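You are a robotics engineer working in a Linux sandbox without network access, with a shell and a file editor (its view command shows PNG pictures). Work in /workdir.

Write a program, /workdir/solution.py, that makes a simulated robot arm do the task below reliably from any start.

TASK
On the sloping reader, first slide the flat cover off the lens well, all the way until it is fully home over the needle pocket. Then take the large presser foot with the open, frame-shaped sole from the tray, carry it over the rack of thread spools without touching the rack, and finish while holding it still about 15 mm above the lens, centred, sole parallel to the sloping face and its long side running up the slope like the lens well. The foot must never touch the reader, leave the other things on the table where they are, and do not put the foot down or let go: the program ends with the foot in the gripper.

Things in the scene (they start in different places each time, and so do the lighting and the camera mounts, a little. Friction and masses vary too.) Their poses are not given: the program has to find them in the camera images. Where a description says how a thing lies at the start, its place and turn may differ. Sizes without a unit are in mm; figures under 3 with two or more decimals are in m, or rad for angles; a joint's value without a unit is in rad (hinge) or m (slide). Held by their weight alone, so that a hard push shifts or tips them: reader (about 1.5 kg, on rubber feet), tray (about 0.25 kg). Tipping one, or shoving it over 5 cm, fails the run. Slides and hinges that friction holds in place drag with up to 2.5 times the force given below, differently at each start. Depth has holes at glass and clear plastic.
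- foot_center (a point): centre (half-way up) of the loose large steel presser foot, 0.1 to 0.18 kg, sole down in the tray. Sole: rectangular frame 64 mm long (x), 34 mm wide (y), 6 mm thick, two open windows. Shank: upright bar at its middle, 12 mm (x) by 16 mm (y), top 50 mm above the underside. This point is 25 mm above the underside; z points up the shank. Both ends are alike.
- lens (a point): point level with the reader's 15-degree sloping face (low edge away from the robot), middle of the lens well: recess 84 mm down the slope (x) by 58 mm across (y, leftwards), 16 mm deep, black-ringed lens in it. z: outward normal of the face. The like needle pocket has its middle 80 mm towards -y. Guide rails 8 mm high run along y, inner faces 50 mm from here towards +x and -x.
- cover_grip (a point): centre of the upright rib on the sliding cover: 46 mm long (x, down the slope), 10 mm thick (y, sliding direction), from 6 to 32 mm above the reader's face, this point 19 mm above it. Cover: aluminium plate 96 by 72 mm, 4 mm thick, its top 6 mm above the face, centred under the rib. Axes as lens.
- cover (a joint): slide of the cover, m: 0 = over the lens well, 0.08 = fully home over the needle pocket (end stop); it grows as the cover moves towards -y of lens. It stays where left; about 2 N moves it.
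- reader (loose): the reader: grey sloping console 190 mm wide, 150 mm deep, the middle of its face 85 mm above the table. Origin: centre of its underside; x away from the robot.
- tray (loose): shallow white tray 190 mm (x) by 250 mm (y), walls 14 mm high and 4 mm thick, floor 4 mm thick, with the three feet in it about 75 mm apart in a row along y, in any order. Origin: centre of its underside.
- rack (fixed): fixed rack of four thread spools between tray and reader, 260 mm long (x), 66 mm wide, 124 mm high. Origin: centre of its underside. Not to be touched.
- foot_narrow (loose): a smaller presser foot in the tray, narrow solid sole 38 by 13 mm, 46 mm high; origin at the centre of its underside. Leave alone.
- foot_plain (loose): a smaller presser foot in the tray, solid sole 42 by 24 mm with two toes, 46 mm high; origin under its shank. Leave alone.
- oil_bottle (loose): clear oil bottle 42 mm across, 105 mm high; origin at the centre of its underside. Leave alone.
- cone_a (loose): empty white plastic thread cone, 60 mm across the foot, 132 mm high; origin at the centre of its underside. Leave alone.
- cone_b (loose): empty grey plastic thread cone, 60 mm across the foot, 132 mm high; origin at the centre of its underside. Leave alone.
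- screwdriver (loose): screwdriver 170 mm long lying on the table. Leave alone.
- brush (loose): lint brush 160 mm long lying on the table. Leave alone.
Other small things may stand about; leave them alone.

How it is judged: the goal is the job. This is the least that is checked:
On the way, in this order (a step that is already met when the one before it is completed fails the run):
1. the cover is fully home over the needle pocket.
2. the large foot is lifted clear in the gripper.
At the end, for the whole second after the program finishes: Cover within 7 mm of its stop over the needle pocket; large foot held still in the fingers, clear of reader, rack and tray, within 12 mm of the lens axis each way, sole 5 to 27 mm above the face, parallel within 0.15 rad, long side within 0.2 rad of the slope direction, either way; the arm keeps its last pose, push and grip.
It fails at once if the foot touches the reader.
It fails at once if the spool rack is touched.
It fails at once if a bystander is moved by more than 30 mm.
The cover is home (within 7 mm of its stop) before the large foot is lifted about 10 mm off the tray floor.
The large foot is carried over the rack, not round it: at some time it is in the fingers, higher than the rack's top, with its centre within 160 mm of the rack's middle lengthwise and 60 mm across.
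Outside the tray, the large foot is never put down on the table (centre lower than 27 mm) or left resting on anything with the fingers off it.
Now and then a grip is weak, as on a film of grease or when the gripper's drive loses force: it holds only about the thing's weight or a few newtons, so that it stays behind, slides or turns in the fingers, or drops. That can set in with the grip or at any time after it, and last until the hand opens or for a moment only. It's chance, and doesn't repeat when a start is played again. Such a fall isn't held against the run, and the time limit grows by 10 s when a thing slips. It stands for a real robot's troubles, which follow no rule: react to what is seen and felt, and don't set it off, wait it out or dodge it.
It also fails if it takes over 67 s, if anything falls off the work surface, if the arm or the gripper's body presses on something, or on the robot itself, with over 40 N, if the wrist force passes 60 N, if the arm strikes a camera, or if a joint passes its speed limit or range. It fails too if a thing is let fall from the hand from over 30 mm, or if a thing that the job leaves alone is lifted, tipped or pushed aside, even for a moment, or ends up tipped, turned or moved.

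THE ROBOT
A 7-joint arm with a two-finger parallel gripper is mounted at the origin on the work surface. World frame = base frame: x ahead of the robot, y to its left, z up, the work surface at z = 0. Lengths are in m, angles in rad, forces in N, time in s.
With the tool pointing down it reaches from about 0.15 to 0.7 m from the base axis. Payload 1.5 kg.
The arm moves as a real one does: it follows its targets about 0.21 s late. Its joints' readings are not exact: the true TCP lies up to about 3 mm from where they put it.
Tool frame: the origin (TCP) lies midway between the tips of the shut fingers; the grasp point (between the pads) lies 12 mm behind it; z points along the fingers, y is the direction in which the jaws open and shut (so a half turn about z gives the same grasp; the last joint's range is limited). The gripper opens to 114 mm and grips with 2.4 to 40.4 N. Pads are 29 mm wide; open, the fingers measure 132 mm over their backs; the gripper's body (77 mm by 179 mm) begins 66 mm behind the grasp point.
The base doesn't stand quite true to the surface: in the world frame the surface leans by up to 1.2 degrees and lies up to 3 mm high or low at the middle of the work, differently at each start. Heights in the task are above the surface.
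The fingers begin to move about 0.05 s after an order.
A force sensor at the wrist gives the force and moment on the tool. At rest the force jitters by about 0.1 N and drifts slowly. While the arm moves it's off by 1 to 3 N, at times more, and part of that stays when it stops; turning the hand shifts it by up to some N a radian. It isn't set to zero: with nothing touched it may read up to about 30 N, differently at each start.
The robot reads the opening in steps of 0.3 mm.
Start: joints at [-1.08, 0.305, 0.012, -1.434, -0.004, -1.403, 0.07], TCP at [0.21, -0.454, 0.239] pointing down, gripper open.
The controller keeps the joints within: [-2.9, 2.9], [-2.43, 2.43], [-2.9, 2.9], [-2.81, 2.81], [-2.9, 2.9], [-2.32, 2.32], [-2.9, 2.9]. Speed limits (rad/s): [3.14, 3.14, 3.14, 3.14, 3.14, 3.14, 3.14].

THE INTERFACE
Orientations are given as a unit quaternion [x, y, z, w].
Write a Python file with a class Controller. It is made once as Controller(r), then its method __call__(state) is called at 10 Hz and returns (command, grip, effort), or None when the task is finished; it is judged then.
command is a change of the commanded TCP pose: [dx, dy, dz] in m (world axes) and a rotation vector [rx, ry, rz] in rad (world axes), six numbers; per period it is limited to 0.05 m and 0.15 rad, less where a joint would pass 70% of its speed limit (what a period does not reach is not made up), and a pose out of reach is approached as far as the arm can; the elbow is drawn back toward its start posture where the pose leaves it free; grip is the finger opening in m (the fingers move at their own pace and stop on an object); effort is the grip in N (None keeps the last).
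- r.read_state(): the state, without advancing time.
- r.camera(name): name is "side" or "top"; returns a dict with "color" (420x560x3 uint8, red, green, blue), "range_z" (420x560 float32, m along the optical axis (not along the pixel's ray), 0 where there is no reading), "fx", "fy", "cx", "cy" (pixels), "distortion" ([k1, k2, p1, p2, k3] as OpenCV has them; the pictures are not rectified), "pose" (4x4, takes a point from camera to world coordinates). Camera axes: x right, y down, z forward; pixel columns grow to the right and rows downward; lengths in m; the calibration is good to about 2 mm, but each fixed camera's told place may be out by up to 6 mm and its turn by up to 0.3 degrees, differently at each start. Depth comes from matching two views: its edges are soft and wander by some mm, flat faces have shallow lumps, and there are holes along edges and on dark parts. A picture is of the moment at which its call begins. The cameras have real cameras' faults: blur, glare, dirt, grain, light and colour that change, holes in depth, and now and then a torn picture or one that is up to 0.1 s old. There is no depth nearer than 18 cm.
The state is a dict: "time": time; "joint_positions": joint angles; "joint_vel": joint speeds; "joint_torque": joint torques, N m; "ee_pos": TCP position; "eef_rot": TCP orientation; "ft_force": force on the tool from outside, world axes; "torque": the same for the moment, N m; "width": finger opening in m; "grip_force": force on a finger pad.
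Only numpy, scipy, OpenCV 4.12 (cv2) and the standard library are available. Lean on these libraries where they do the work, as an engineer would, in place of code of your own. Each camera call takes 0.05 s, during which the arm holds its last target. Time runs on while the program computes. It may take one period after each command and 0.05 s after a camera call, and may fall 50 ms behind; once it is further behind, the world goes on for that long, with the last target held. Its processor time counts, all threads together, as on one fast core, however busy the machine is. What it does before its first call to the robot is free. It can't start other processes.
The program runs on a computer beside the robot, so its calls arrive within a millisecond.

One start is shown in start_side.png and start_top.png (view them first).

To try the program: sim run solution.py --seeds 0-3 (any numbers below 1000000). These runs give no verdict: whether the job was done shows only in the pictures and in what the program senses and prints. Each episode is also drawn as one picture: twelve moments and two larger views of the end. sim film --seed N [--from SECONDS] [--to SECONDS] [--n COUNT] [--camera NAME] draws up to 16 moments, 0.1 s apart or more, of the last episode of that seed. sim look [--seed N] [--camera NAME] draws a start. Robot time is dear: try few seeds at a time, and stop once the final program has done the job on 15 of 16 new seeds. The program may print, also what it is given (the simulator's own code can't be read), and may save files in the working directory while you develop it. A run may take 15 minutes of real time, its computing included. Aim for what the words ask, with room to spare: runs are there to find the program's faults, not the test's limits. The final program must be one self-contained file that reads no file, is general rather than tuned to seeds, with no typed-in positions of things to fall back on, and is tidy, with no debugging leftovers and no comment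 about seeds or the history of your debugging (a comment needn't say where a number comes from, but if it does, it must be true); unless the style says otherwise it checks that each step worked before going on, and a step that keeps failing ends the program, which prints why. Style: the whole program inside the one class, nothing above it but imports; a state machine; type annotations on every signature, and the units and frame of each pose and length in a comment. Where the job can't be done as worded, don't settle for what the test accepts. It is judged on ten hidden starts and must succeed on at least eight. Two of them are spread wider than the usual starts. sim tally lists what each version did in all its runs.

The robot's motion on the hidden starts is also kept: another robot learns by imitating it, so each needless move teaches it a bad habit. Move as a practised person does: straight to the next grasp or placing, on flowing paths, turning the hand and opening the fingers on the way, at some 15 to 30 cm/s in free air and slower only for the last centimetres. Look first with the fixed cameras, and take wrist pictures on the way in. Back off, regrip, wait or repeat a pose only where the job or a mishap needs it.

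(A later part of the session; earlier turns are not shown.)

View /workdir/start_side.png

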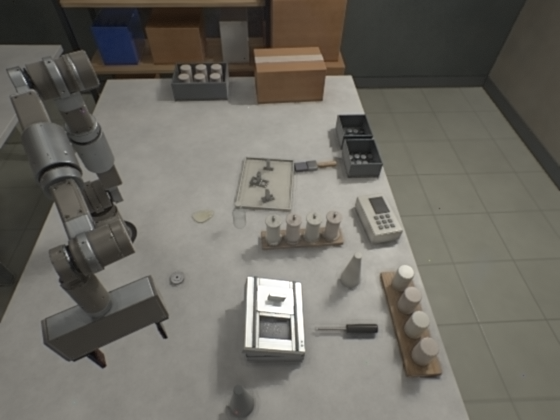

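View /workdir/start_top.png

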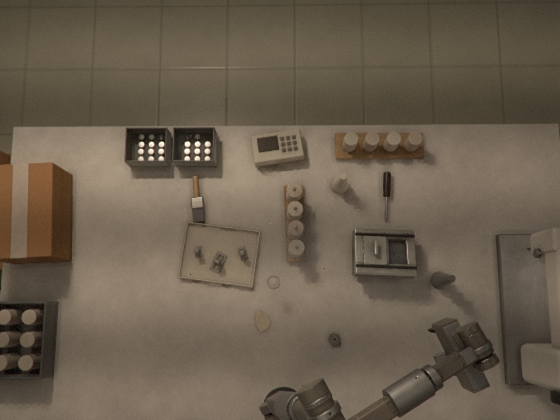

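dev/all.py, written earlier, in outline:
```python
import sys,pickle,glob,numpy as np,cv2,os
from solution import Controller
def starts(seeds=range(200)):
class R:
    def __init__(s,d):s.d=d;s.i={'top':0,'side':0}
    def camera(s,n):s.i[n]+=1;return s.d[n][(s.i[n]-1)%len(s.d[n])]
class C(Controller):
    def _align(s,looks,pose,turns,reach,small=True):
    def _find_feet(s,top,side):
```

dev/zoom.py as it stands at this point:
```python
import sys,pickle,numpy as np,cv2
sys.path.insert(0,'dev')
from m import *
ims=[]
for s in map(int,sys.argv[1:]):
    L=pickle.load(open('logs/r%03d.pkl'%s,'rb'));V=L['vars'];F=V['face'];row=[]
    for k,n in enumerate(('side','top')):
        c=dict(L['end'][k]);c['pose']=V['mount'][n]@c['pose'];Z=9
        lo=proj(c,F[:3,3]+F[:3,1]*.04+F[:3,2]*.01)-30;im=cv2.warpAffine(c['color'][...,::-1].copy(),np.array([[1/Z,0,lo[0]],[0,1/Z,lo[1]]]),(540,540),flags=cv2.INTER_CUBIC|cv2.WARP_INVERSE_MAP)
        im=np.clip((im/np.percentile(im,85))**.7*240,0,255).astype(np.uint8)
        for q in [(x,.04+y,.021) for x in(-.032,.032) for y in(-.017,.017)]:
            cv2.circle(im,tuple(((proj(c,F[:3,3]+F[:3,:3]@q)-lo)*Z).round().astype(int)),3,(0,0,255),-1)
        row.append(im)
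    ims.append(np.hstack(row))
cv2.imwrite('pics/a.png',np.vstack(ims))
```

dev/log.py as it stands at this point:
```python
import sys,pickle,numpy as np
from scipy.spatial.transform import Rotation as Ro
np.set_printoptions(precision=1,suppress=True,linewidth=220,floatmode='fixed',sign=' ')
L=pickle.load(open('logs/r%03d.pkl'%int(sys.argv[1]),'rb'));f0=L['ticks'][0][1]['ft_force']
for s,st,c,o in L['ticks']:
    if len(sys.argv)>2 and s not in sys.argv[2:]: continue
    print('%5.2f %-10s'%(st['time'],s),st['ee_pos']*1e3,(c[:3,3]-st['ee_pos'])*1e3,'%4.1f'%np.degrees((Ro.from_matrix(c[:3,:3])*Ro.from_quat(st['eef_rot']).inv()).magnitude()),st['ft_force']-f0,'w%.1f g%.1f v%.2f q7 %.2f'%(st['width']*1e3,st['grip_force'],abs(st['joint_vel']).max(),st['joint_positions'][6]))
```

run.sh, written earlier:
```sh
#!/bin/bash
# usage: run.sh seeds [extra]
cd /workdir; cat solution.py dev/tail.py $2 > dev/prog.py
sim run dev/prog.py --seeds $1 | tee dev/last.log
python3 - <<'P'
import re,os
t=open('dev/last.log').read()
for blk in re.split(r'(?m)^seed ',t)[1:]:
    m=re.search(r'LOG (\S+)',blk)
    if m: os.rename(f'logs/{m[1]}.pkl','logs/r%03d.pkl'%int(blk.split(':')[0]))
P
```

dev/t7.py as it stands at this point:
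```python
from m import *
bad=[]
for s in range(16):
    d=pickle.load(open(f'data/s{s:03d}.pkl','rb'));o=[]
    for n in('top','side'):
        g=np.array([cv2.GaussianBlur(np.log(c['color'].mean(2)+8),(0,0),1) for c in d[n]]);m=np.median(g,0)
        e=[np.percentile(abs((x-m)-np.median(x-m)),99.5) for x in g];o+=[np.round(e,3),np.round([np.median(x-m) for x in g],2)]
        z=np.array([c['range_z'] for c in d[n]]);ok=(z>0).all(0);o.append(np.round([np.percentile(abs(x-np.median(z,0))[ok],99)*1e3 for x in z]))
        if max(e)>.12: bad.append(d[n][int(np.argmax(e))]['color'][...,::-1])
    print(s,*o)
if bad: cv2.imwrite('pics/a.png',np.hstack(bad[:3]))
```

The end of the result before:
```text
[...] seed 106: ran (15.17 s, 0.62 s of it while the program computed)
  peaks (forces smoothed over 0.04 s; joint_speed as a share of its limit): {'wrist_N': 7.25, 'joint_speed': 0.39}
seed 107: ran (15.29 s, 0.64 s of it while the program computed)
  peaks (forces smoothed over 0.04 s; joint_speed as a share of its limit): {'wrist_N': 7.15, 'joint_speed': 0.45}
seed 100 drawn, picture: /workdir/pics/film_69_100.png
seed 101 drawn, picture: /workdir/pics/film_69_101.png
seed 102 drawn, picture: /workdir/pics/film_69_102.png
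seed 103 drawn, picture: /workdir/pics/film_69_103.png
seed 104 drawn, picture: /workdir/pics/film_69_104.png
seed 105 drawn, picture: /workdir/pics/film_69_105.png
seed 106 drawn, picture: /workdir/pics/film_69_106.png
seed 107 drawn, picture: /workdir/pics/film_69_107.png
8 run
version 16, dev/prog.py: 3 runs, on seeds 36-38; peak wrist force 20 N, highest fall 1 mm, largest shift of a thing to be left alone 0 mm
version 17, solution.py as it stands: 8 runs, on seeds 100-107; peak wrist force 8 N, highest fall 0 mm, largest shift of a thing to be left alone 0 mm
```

```bash
cd /workdir && cat > dev/crop.py <<'E'
import sys,glob,cv2,numpy as np
T=[]
for s in sys.argv[1:]:
    f=sorted(glob.glob(f'pics/film_*_{s}.png'))[-1];im=cv2.imread(f)
    a=cv2.resize(im[675+170:675+420,600+170:600+420],(500,500),interpolation=cv2.INTER_CUBIC)
    a=np.clip((a/np.percentile(a,92))**.8*240,0,255).astype(np.uint8)
    b=cv2.resize(im[675+190:675+370,130:490],(500,250),interpolation=cv2.INTER_CUBIC)
    t=np.vstack([a,b]);cv2.putText(t,s,(5,28),0,.9,(0,0,255),2);T.append(t)
T+=[T[0]*0]*(-len(T)%4)
cv2.imwrite('pics/a.png',np.vstack([np.hstack(T[i:i+4]) for i in range(0,len(T),4)]))
E
python3 dev/crop.py 100 101 102 103 104 105 106 107
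```

View /workdir/pics/a.png

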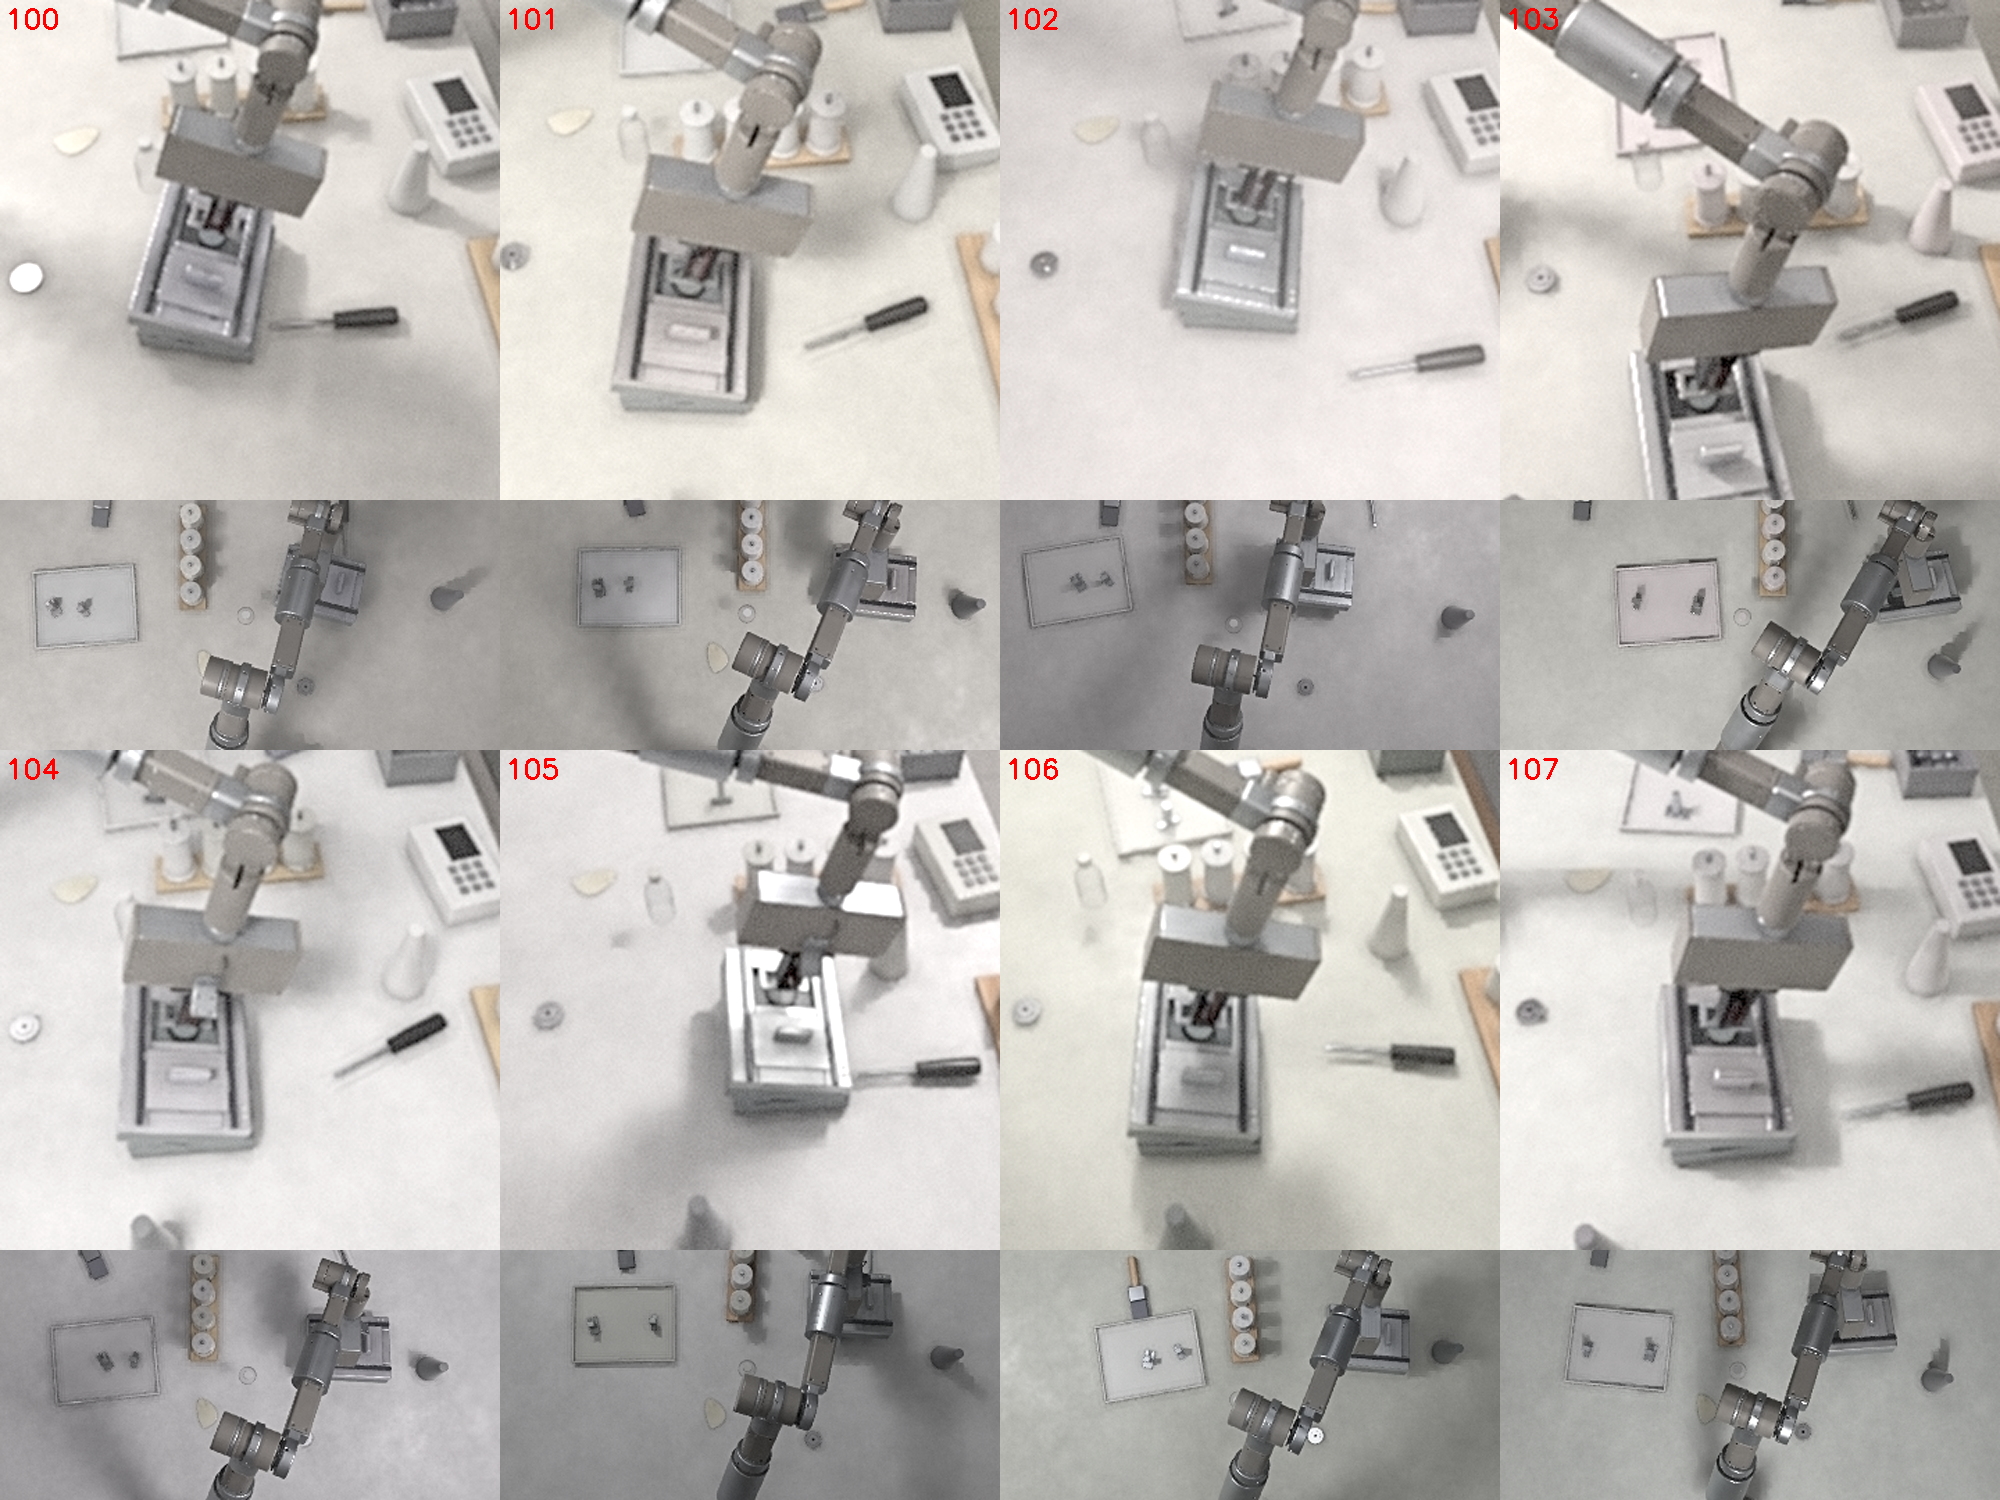

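```bash
cd /workdir && cat > dev/bot.py <<'E'
import sys;sys.path.insert(0,'dev')
from all import *
T=[]
for s,st,d in starts():
    c=C(R(d));c(st);top,side=c.vs
    c.trail=[c._pose(c.face[:3,3],c._upright(c._yaw(c.face)))];G=c._choose_grasp()
    im=np.mean([x['color'] for x in d['top']],0)[...,::-1];lo=np.array([130,190]);Z=1.3
    im=cv2.resize(np.clip(im/np.median(im)*130,0,255).astype(np.uint8)[190:360,130:380],None,fx=Z,fy=Z)
    for p in (c._project(top,c.tall)-lo)*Z: cv2.circle(im,tuple(p.round().astype(int)),0,(0,0,255),-1)
    box=c._project(top,c._out(G,[[-.0385,-.09,-.078],[.0385,-.09,-.078],[.0385,.09,-.078],[-.0385,.09,-.078]]))
    cv2.polylines(im,[((box-lo)*Z).round().astype(np.int32)],True,(0,200,0));cv2.putText(im,str(s),(2,14),0,.5,(255,0,0));T.append(im)
T+=[T[0]*0]*(-len(T)%6);cv2.imwrite('pics/a.png',np.vstack([np.hstack(T[i:i+6]) for i in range(0,len(T),6)]))
E
python3 dev/bot.py
```

View /workdir/pics/a.png

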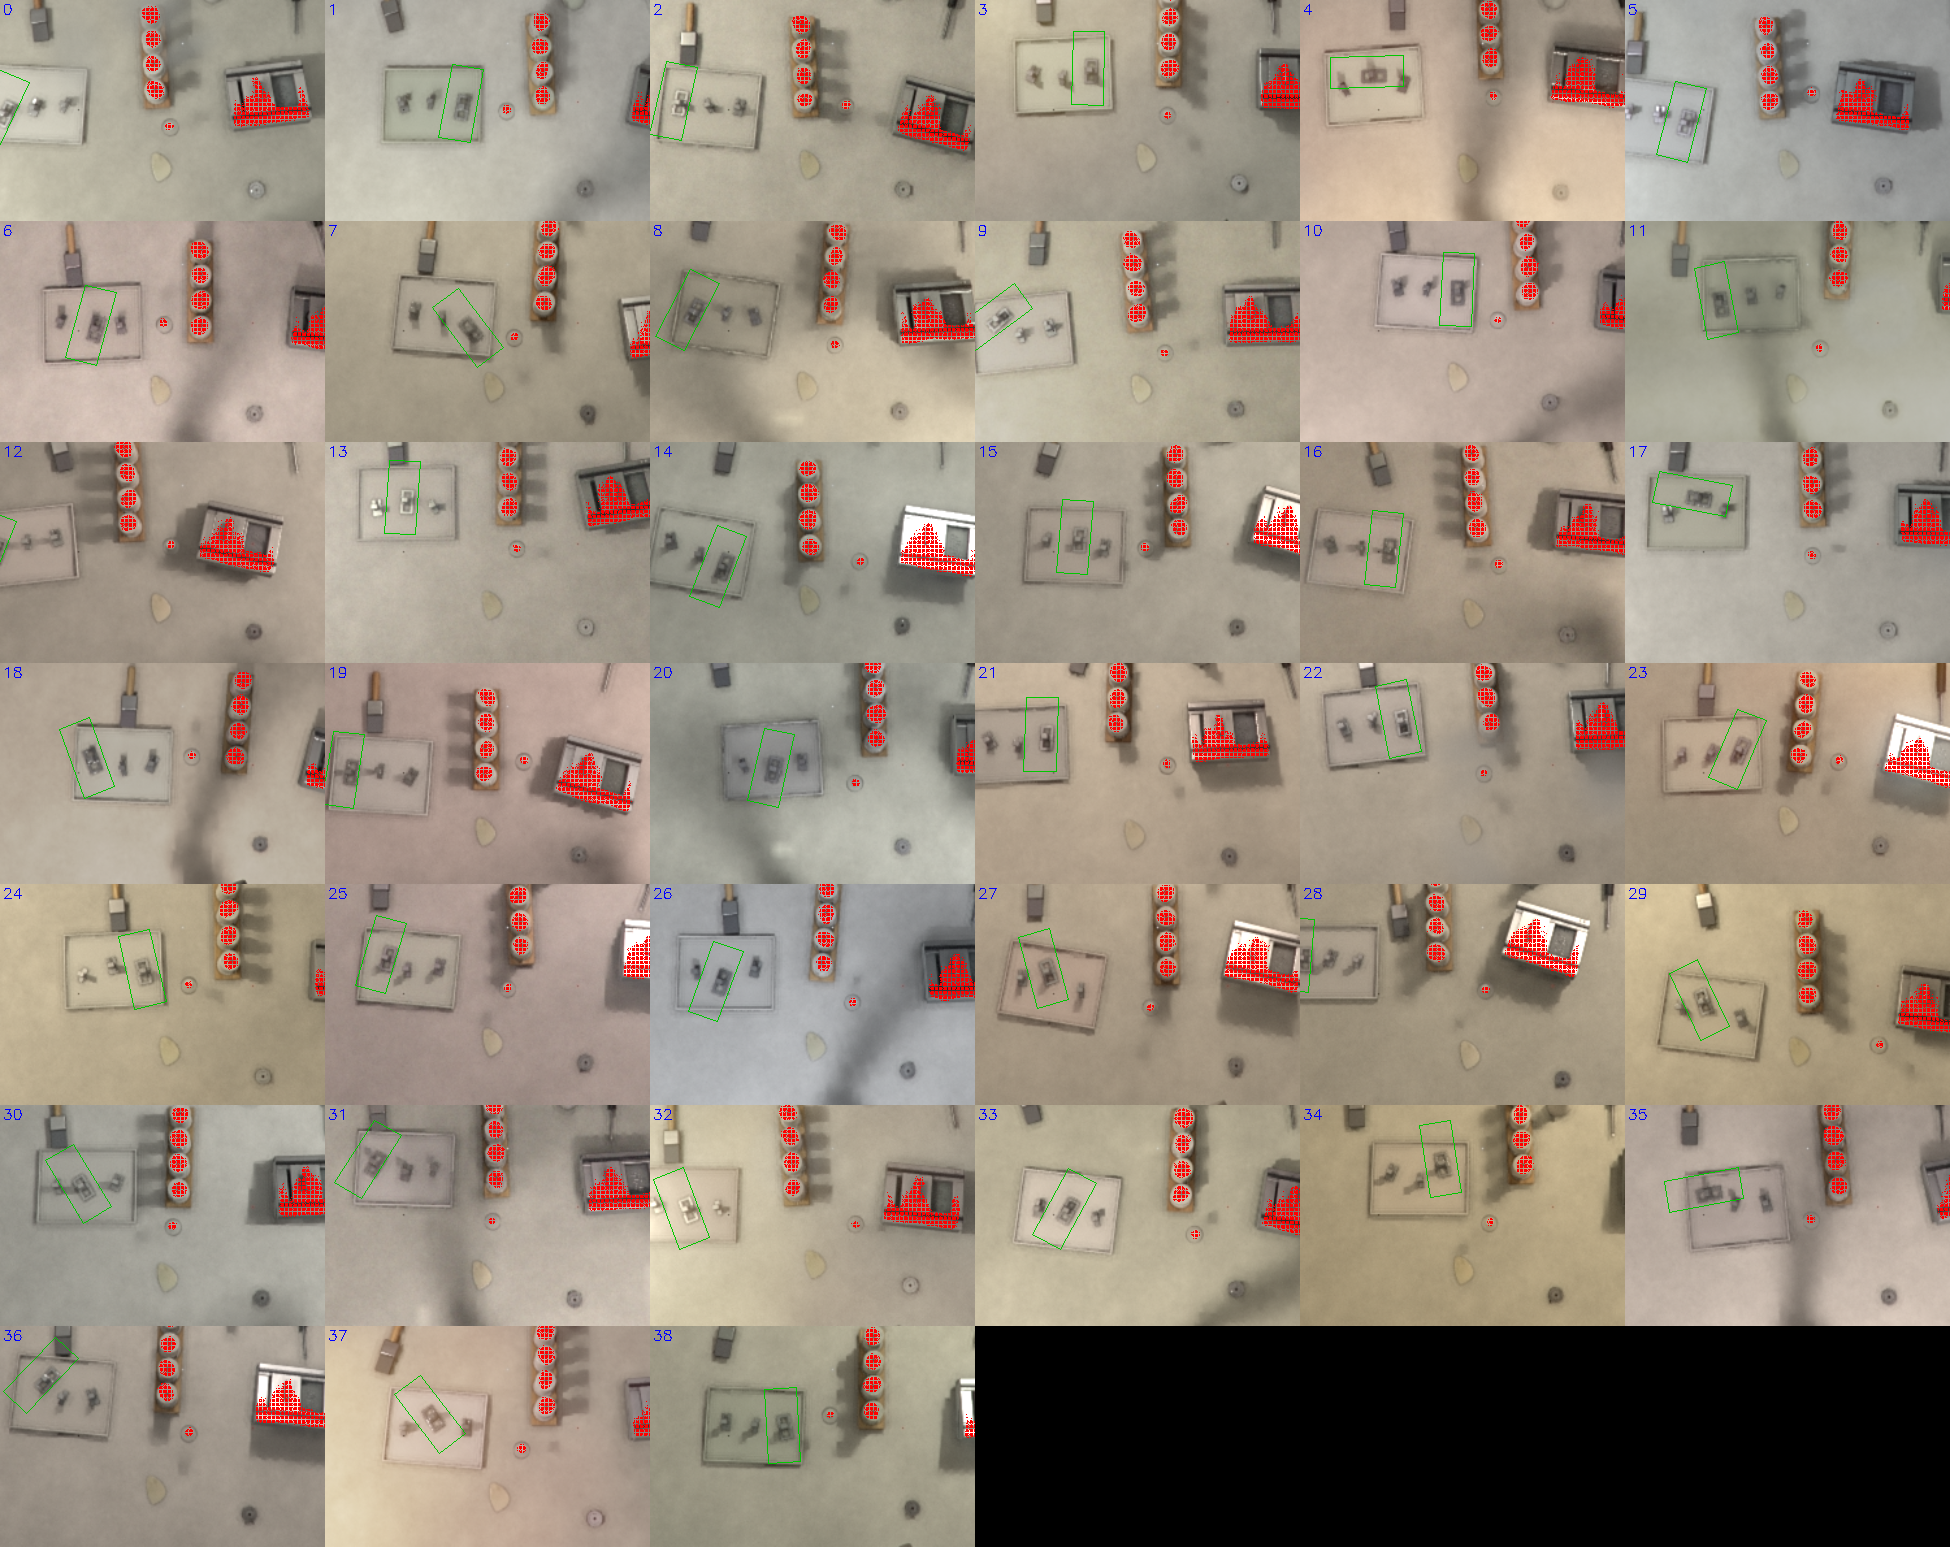

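```bash
cd /workdir && cat > dev/x_across.py <<'X'

Logged = Controller
class Controller(Logged):
    def _choose_grasp(s):
        s.tall = np.vstack([s.tall, s._out(s.foot, [[.08, 0, .1]] * 5)])
        return Logged._choose_grasp(s)
X
dev/run.sh 39 dev/x_across.py; python3 dev/zoom.py 39; python3 dev/log.py 39 lower done | cut -c1-130
```

View /workdir/pics/a.png

```text
seed 39: ran (14.32 s, 0.57 s of it while the program computed)
  peaks (forces smoothed over 0.04 s; joint_speed as a share of its limit): {'wrist_N': 7.36, 'joint_speed': 0.17}
  printed:
    [0.078, 0.028, 0.007] stop -39.0 2.4 refit [ 0.1 -0.4] rib -38.0 nudge [0. 0. 0.] w 15.8 g 35.0
    final [-0.5 -0.7 14.3] yaw -8 
    LOG 15499_395467065 done 12.9
seed 39 drawn, picture: /workdir/pics/film_70_39.png
1 run
11.72 lower      [ 492.6 -175.3  170.0] [ -4.1  -6.8 -24.6]  0.9 [-1.4 -1.5 -0.9] w15.8 g35.0 v0.18 q7 -0.15
11.82 lower      [ 493.1 -180.2  161.8] [ -6.2  -1.6 -23.0]  0.9 [-0.7 -0.2 -1.5] w15.8 g35.0 v0.15 q7 -0.15
11.92 lower      [ 490.6 -181.9  152.9] [ -5.4   0.4 -20.7]  0.6 [-1.1 -0.8 -1.8] w15.8 g35.0 v0.18 q7 -0.16
12.02 lower      [ 488.4 -181.5  144.9] [ -4.9   0.4 -19.4]  0.4 [-1.4  0.1 -1.7] w15.8 g35.0 v0.19 q7 -0.16
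12.12 lower      [ 487.1 -179.4  137.5] [ -5.2  -1.3 -18.5]  0.4 [-0.3  1.1 -1.5] w15.8 g35.0 v0.19 q7 -0.16
12.22 lower      [ 484.8 -180.2  130.5] [ -4.5  -0.2 -17.9]  0.3 [-1.3 -0.3 -1.3] w15.8 g35.0 v0.18 q7 -0.16
12.32 lower      [ 482.7 -180.6  123.7] [ -3.0   0.3 -13.7]  0.2 [-1.2  0.4 -1.0] w15.8 g35.0 v0.17 q7 -0.15
12.42 lower      [ 480.8 -180.8  117.2] [-1.1  0.5 -7.1]  0.2 [-1.5  0.6 -1.4] w15.8 g35.0 v0.15 q7 -0.15
12.52 lower      [ 479.3 -180.9  112.2] [ 0.3  0.5 -2.1]  0.1 [-1.4  0.2 -1.6] w15.8 g35.0 v0.09 q7 -0.15
12.62 lower      [ 478.6 -180.9  109.5] [ 1.1  0.6  0.5]  0.1 [-0.9  0.1 -1.7] w15.8 g35.0 v0.04 q7 -0.15
12.72 lower      [ 478.4 -181.0  108.4] [ 1.3  0.7  1.6]  0.1 [-1.0 -0.0 -1.5] w15.8 g35.0 v0.04 q7 -0.15
12.82 lower      [ 478.4 -180.9  107.9] [ 1.3  0.6  2.2]  0.1 [-0.9  0.1 -1.5] w15.8 g35.0 v0.03 q7 -0.15
12.92 done       [ 478.4 -180.8  107.5] [ 1.3  0.5  2.5]  0.1 [-1.0  0.1 -1.5] w15.8 g35.0 v0.03 q7 -0.15
```

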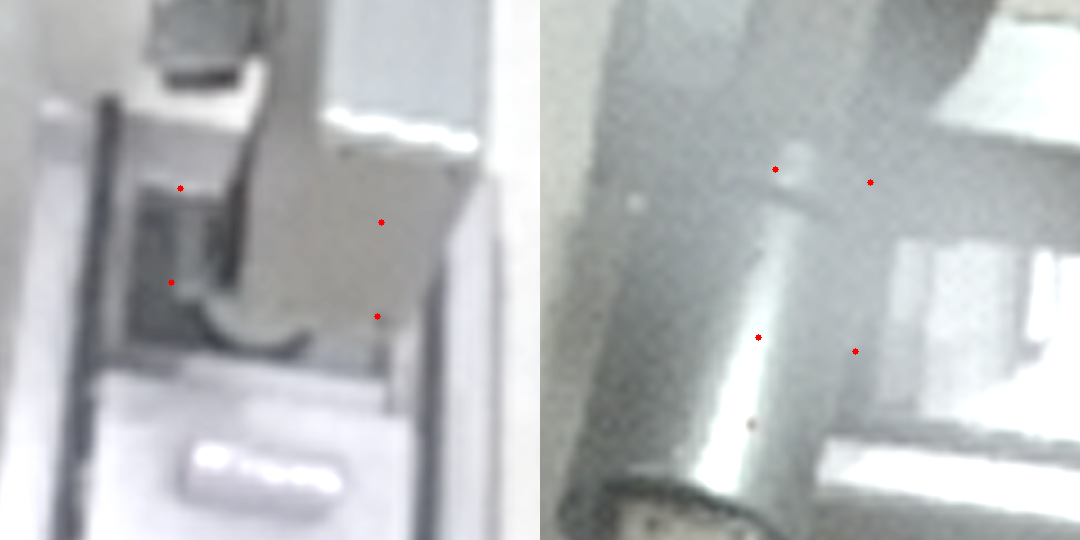

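```bash
cd /workdir && sim run solution.py --seeds 108-115 | grep -v drawn | tee dev/final2.log; sim tally | tail -2; python3 dev/crop.py 108 109 110 111 112 113 114 115
```

View /workdir/pics/a.png

```text
seed 108: ran (14.01 s, 0.66 s of it while the program computed)
  peaks (forces smoothed over 0.04 s; joint_speed as a share of its limit): {'wrist_N': 8.85, 'joint_speed': 0.35}
seed 109: ran (14.02 s, 0.57 s of it while the program computed)
  peaks (forces smoothed over 0.04 s; joint_speed as a share of its limit): {'wrist_N': 7.84, 'joint_speed': 0.42}
seed 110: ran (15.1 s, 0.65 s of it while the program computed)
  peaks (forces smoothed over 0.04 s; joint_speed as a share of its limit): {'wrist_N': 7.11, 'joint_speed': 0.41}
seed 111: ran (15.95 s, 0.7 s of it while the program computed)
  peaks (forces smoothed over 0.04 s; joint_speed as a share of its limit): {'wrist_N': 5.73, 'joint_speed': 0.35}
seed 112: ran (15.75 s, 0.6 s of it while the program computed)
  peaks (forces smoothed over 0.04 s; joint_speed as a share of its limit): {'wrist_N': 6.41, 'joint_speed': 0.32}
seed 113: ran (15.08 s, 0.63 s of it while the program computed)
  peaks (forces smoothed over 0.04 s; joint_speed as a share of its limit): {'wrist_N': 6.48, 'joint_speed': 0.39}
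seed 114: ran (14.83 s, 0.58 s of it while the program computed)
  peaks (forces smoothed over 0.04 s; joint_speed as a share of its limit): {'wrist_N': 7.09, 'joint_speed': 0.37}
seed 115: ran (15.94 s, 0.49 s of it while the program computed)
  peaks (forces smoothed over 0.04 s; joint_speed as a share of its limit): {'wrist_N': 8.27, 'joint_speed': 0.24}
8 run
version 17, solution.py as it stands: 16 runs, on seeds 100-115; peak wrist force 9 N, highest fall 0 mm, largest shift of a thing to be left alone 0 mm
version 18, dev/prog.py: 1 runs, on seeds 39; peak wrist force 7 N, highest fall 0 mm, largest shift of a thing to be left alone 0 mm
```

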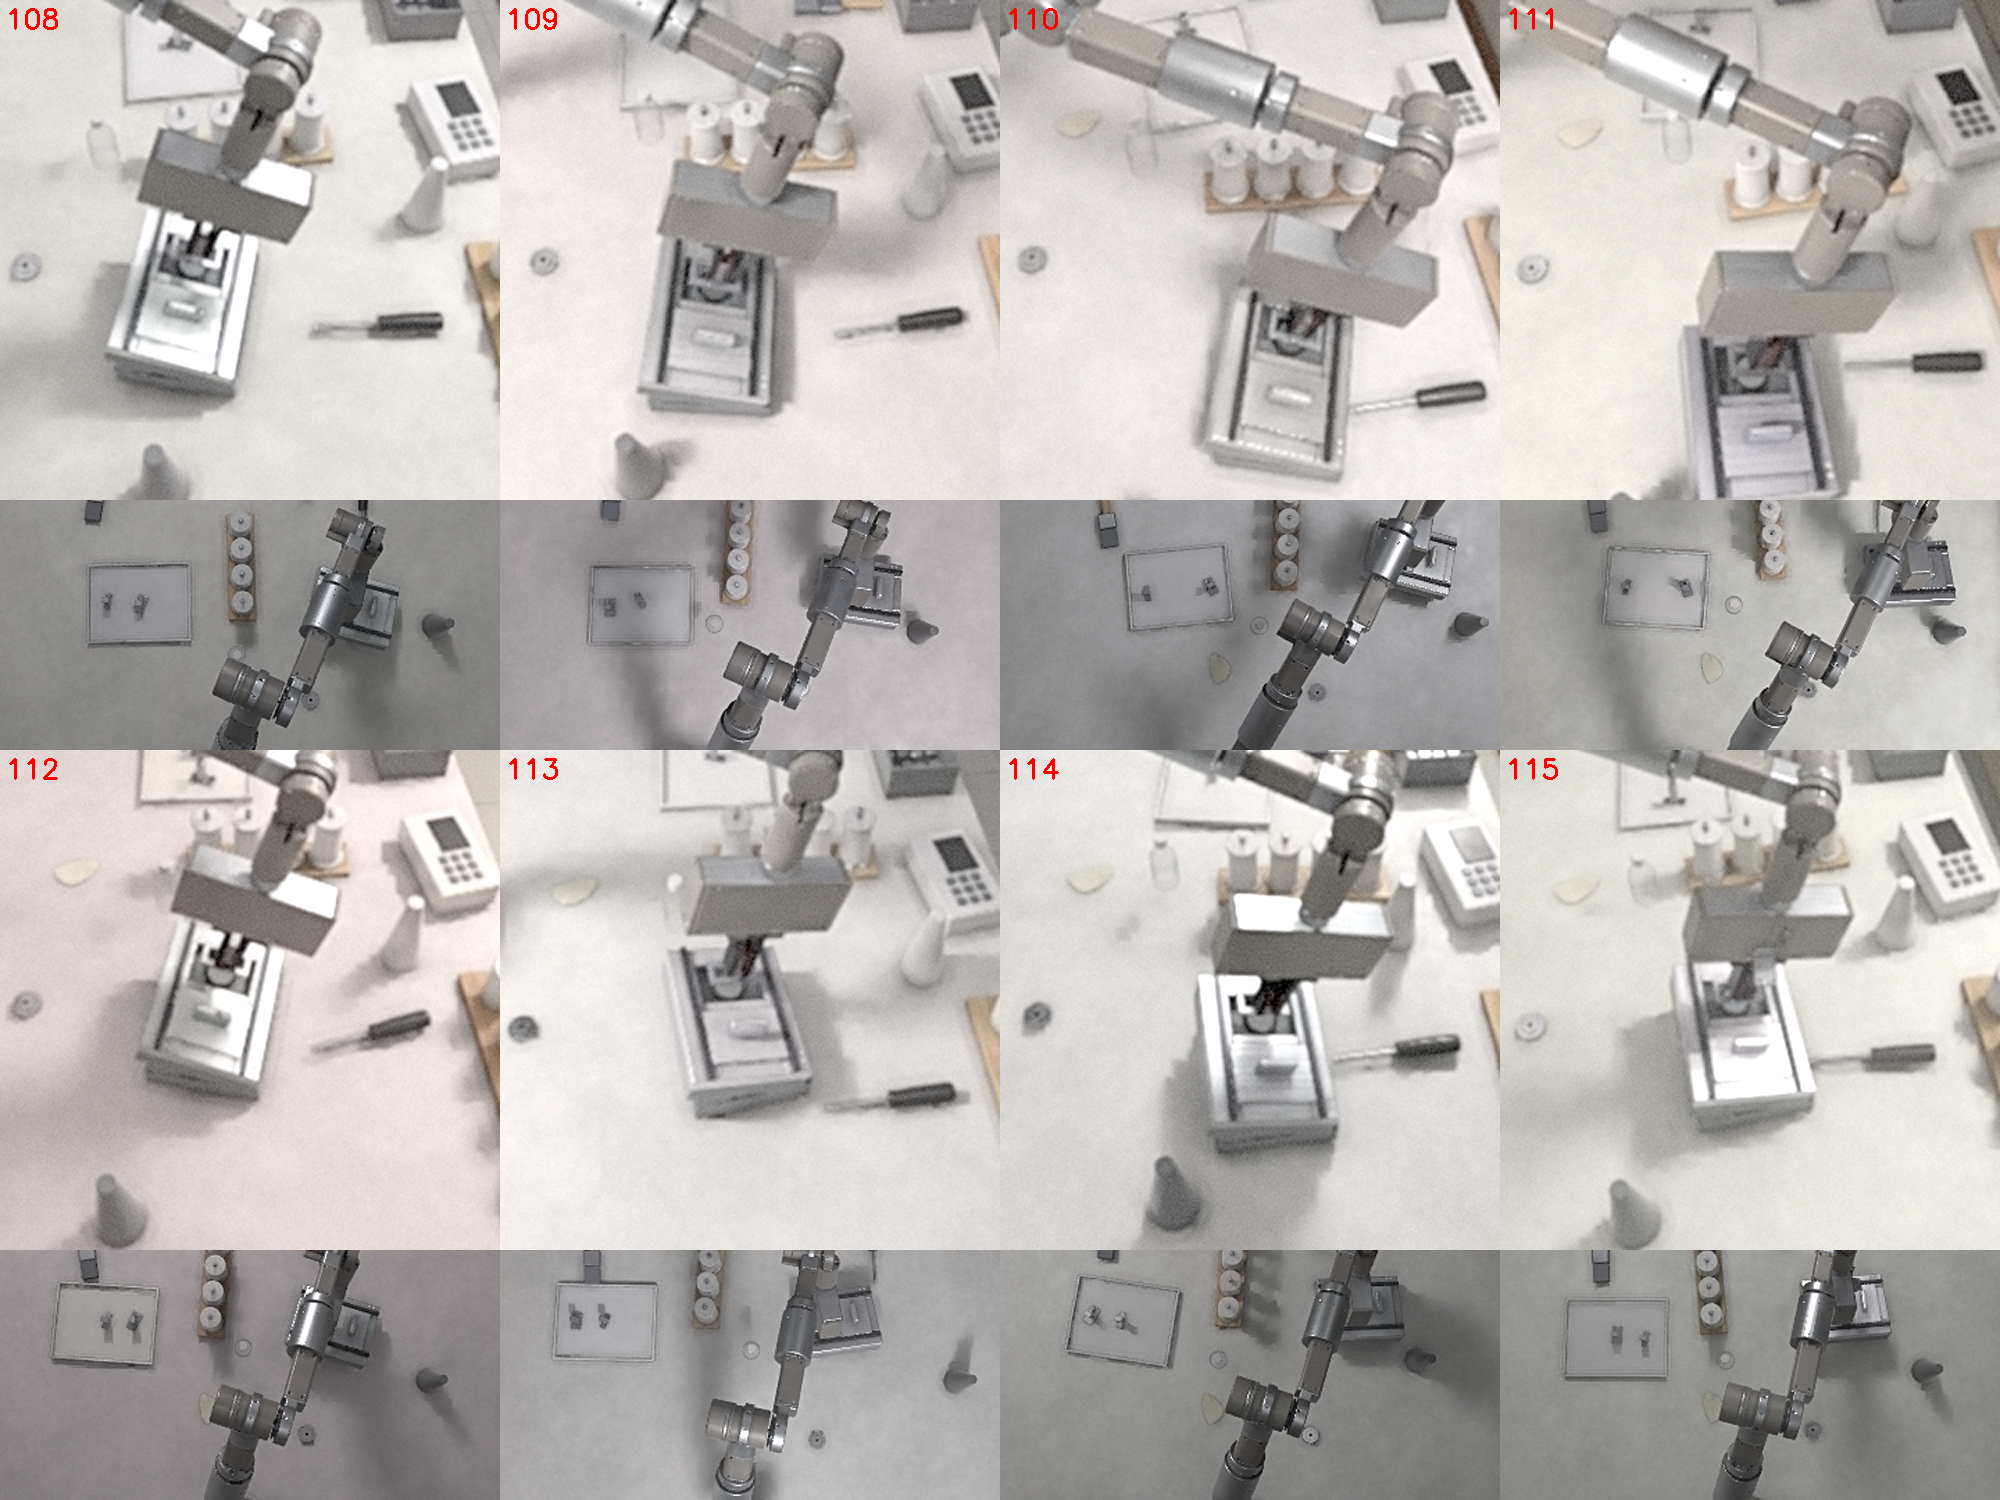

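```bash
cd /workdir && python3 - <<'E'
import glob,cv2,numpy as np
T=[]
for s,(x,y) in {113:(735-500,970-750),102:(1245-1000,200),107:(1725-1500,1020-750),115:(1735-1500,1000-750),111:(1760-1500,370),105:(790-500,985-750)}.items():
    im=cv2.imread(sorted(glob.glob(f'pics/film_*_{s}.png'))[-1]);cx,cy=770+x//2,845+y//2
    a=cv2.resize(im[cy-45:cy+45,cx-45:cx+45],(540,540),interpolation=cv2.INTER_CUBIC)
    a=np.clip((a/np.percentile(a,95))**.9*250,0,255).astype(np.uint8);cv2.putText(a,str(s),(5,28),0,.9,(0,0,255),2);T.append(a)
cv2.imwrite('pics/a.png',np.vstack([np.hstack(T[:3]),np.hstack(T[3:])]))
E
grep -nE 'dbg|seed|debug|open\(|pickle' solution.py; awk 'length>120' solution.py | wc -l; python3 - <<'E'
import ast
t=ast.parse(open('/workdir/solution.py').read());print([type(n).__name__ for n in t.body])
print([f.name for f in ast.walk(t) if isinstance(f,ast.FunctionDef) and (f.returns is None or any(a.annotation is None and a.arg!='self' for a in f.args.args))])
E
```

View /workdir/pics/a.png

```text
191:    def _reopen(self) -> str | None:
0
['ImportFrom', 'ImportFrom', 'Import', 'Import', 'ImportFrom', 'ImportFrom', 'ClassDef']
[]
```

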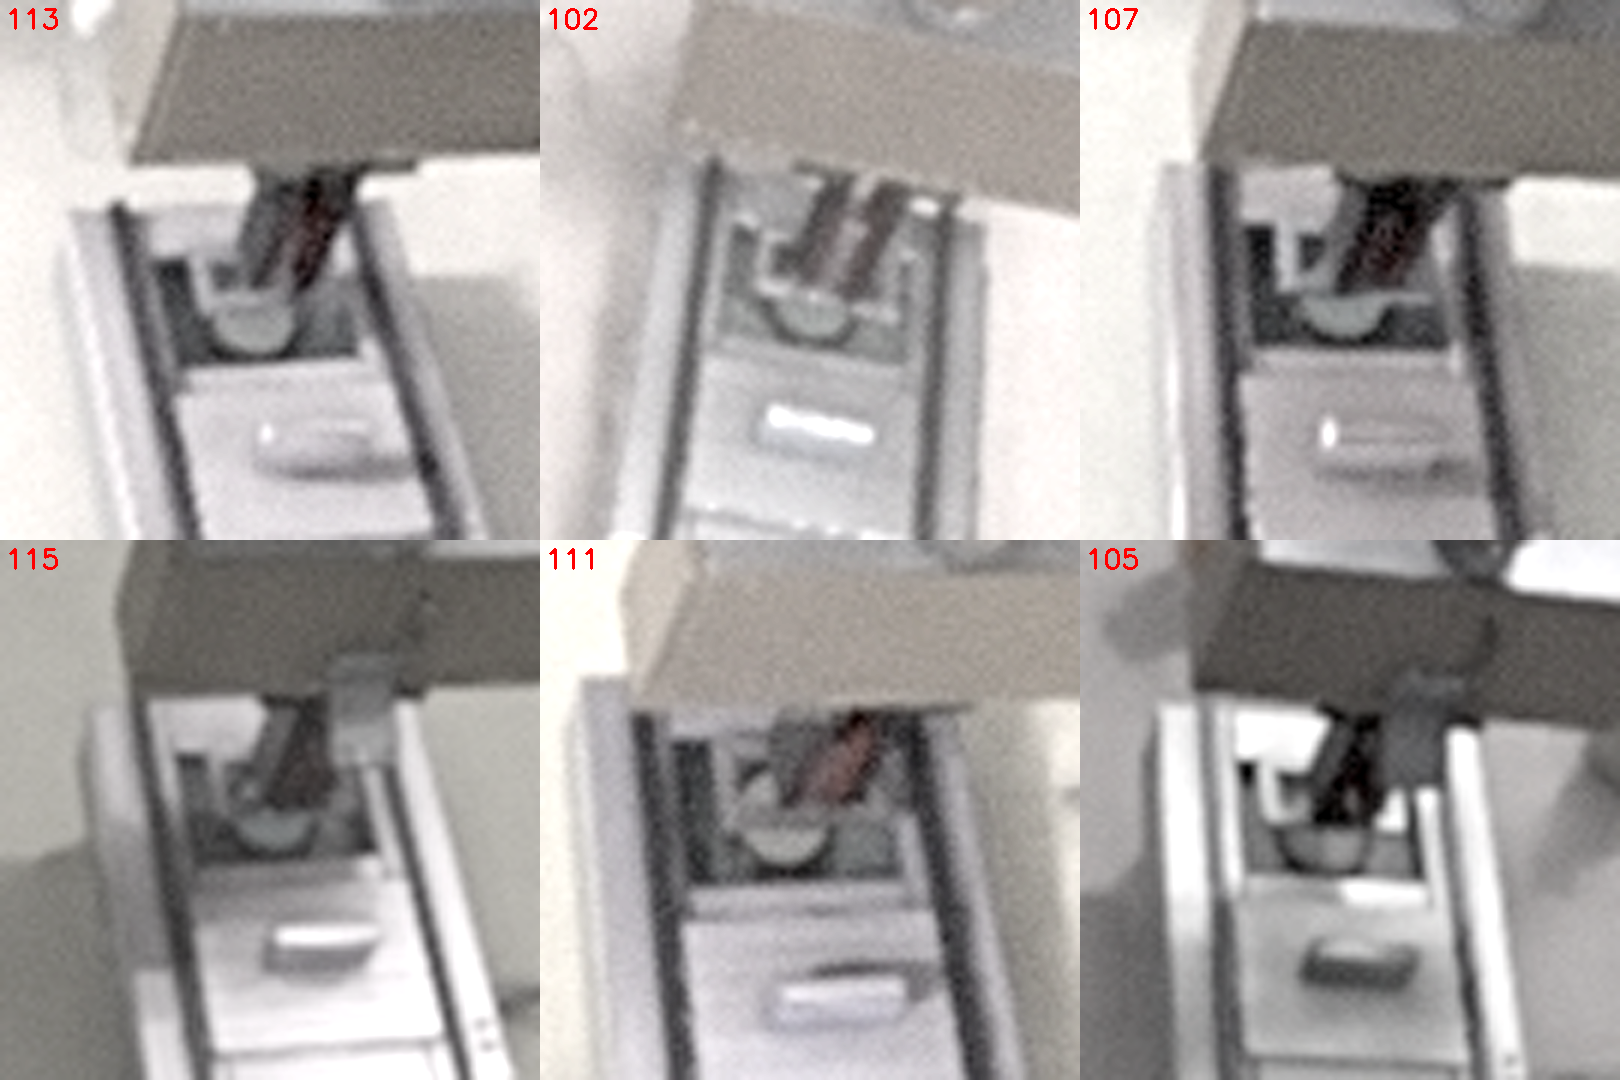

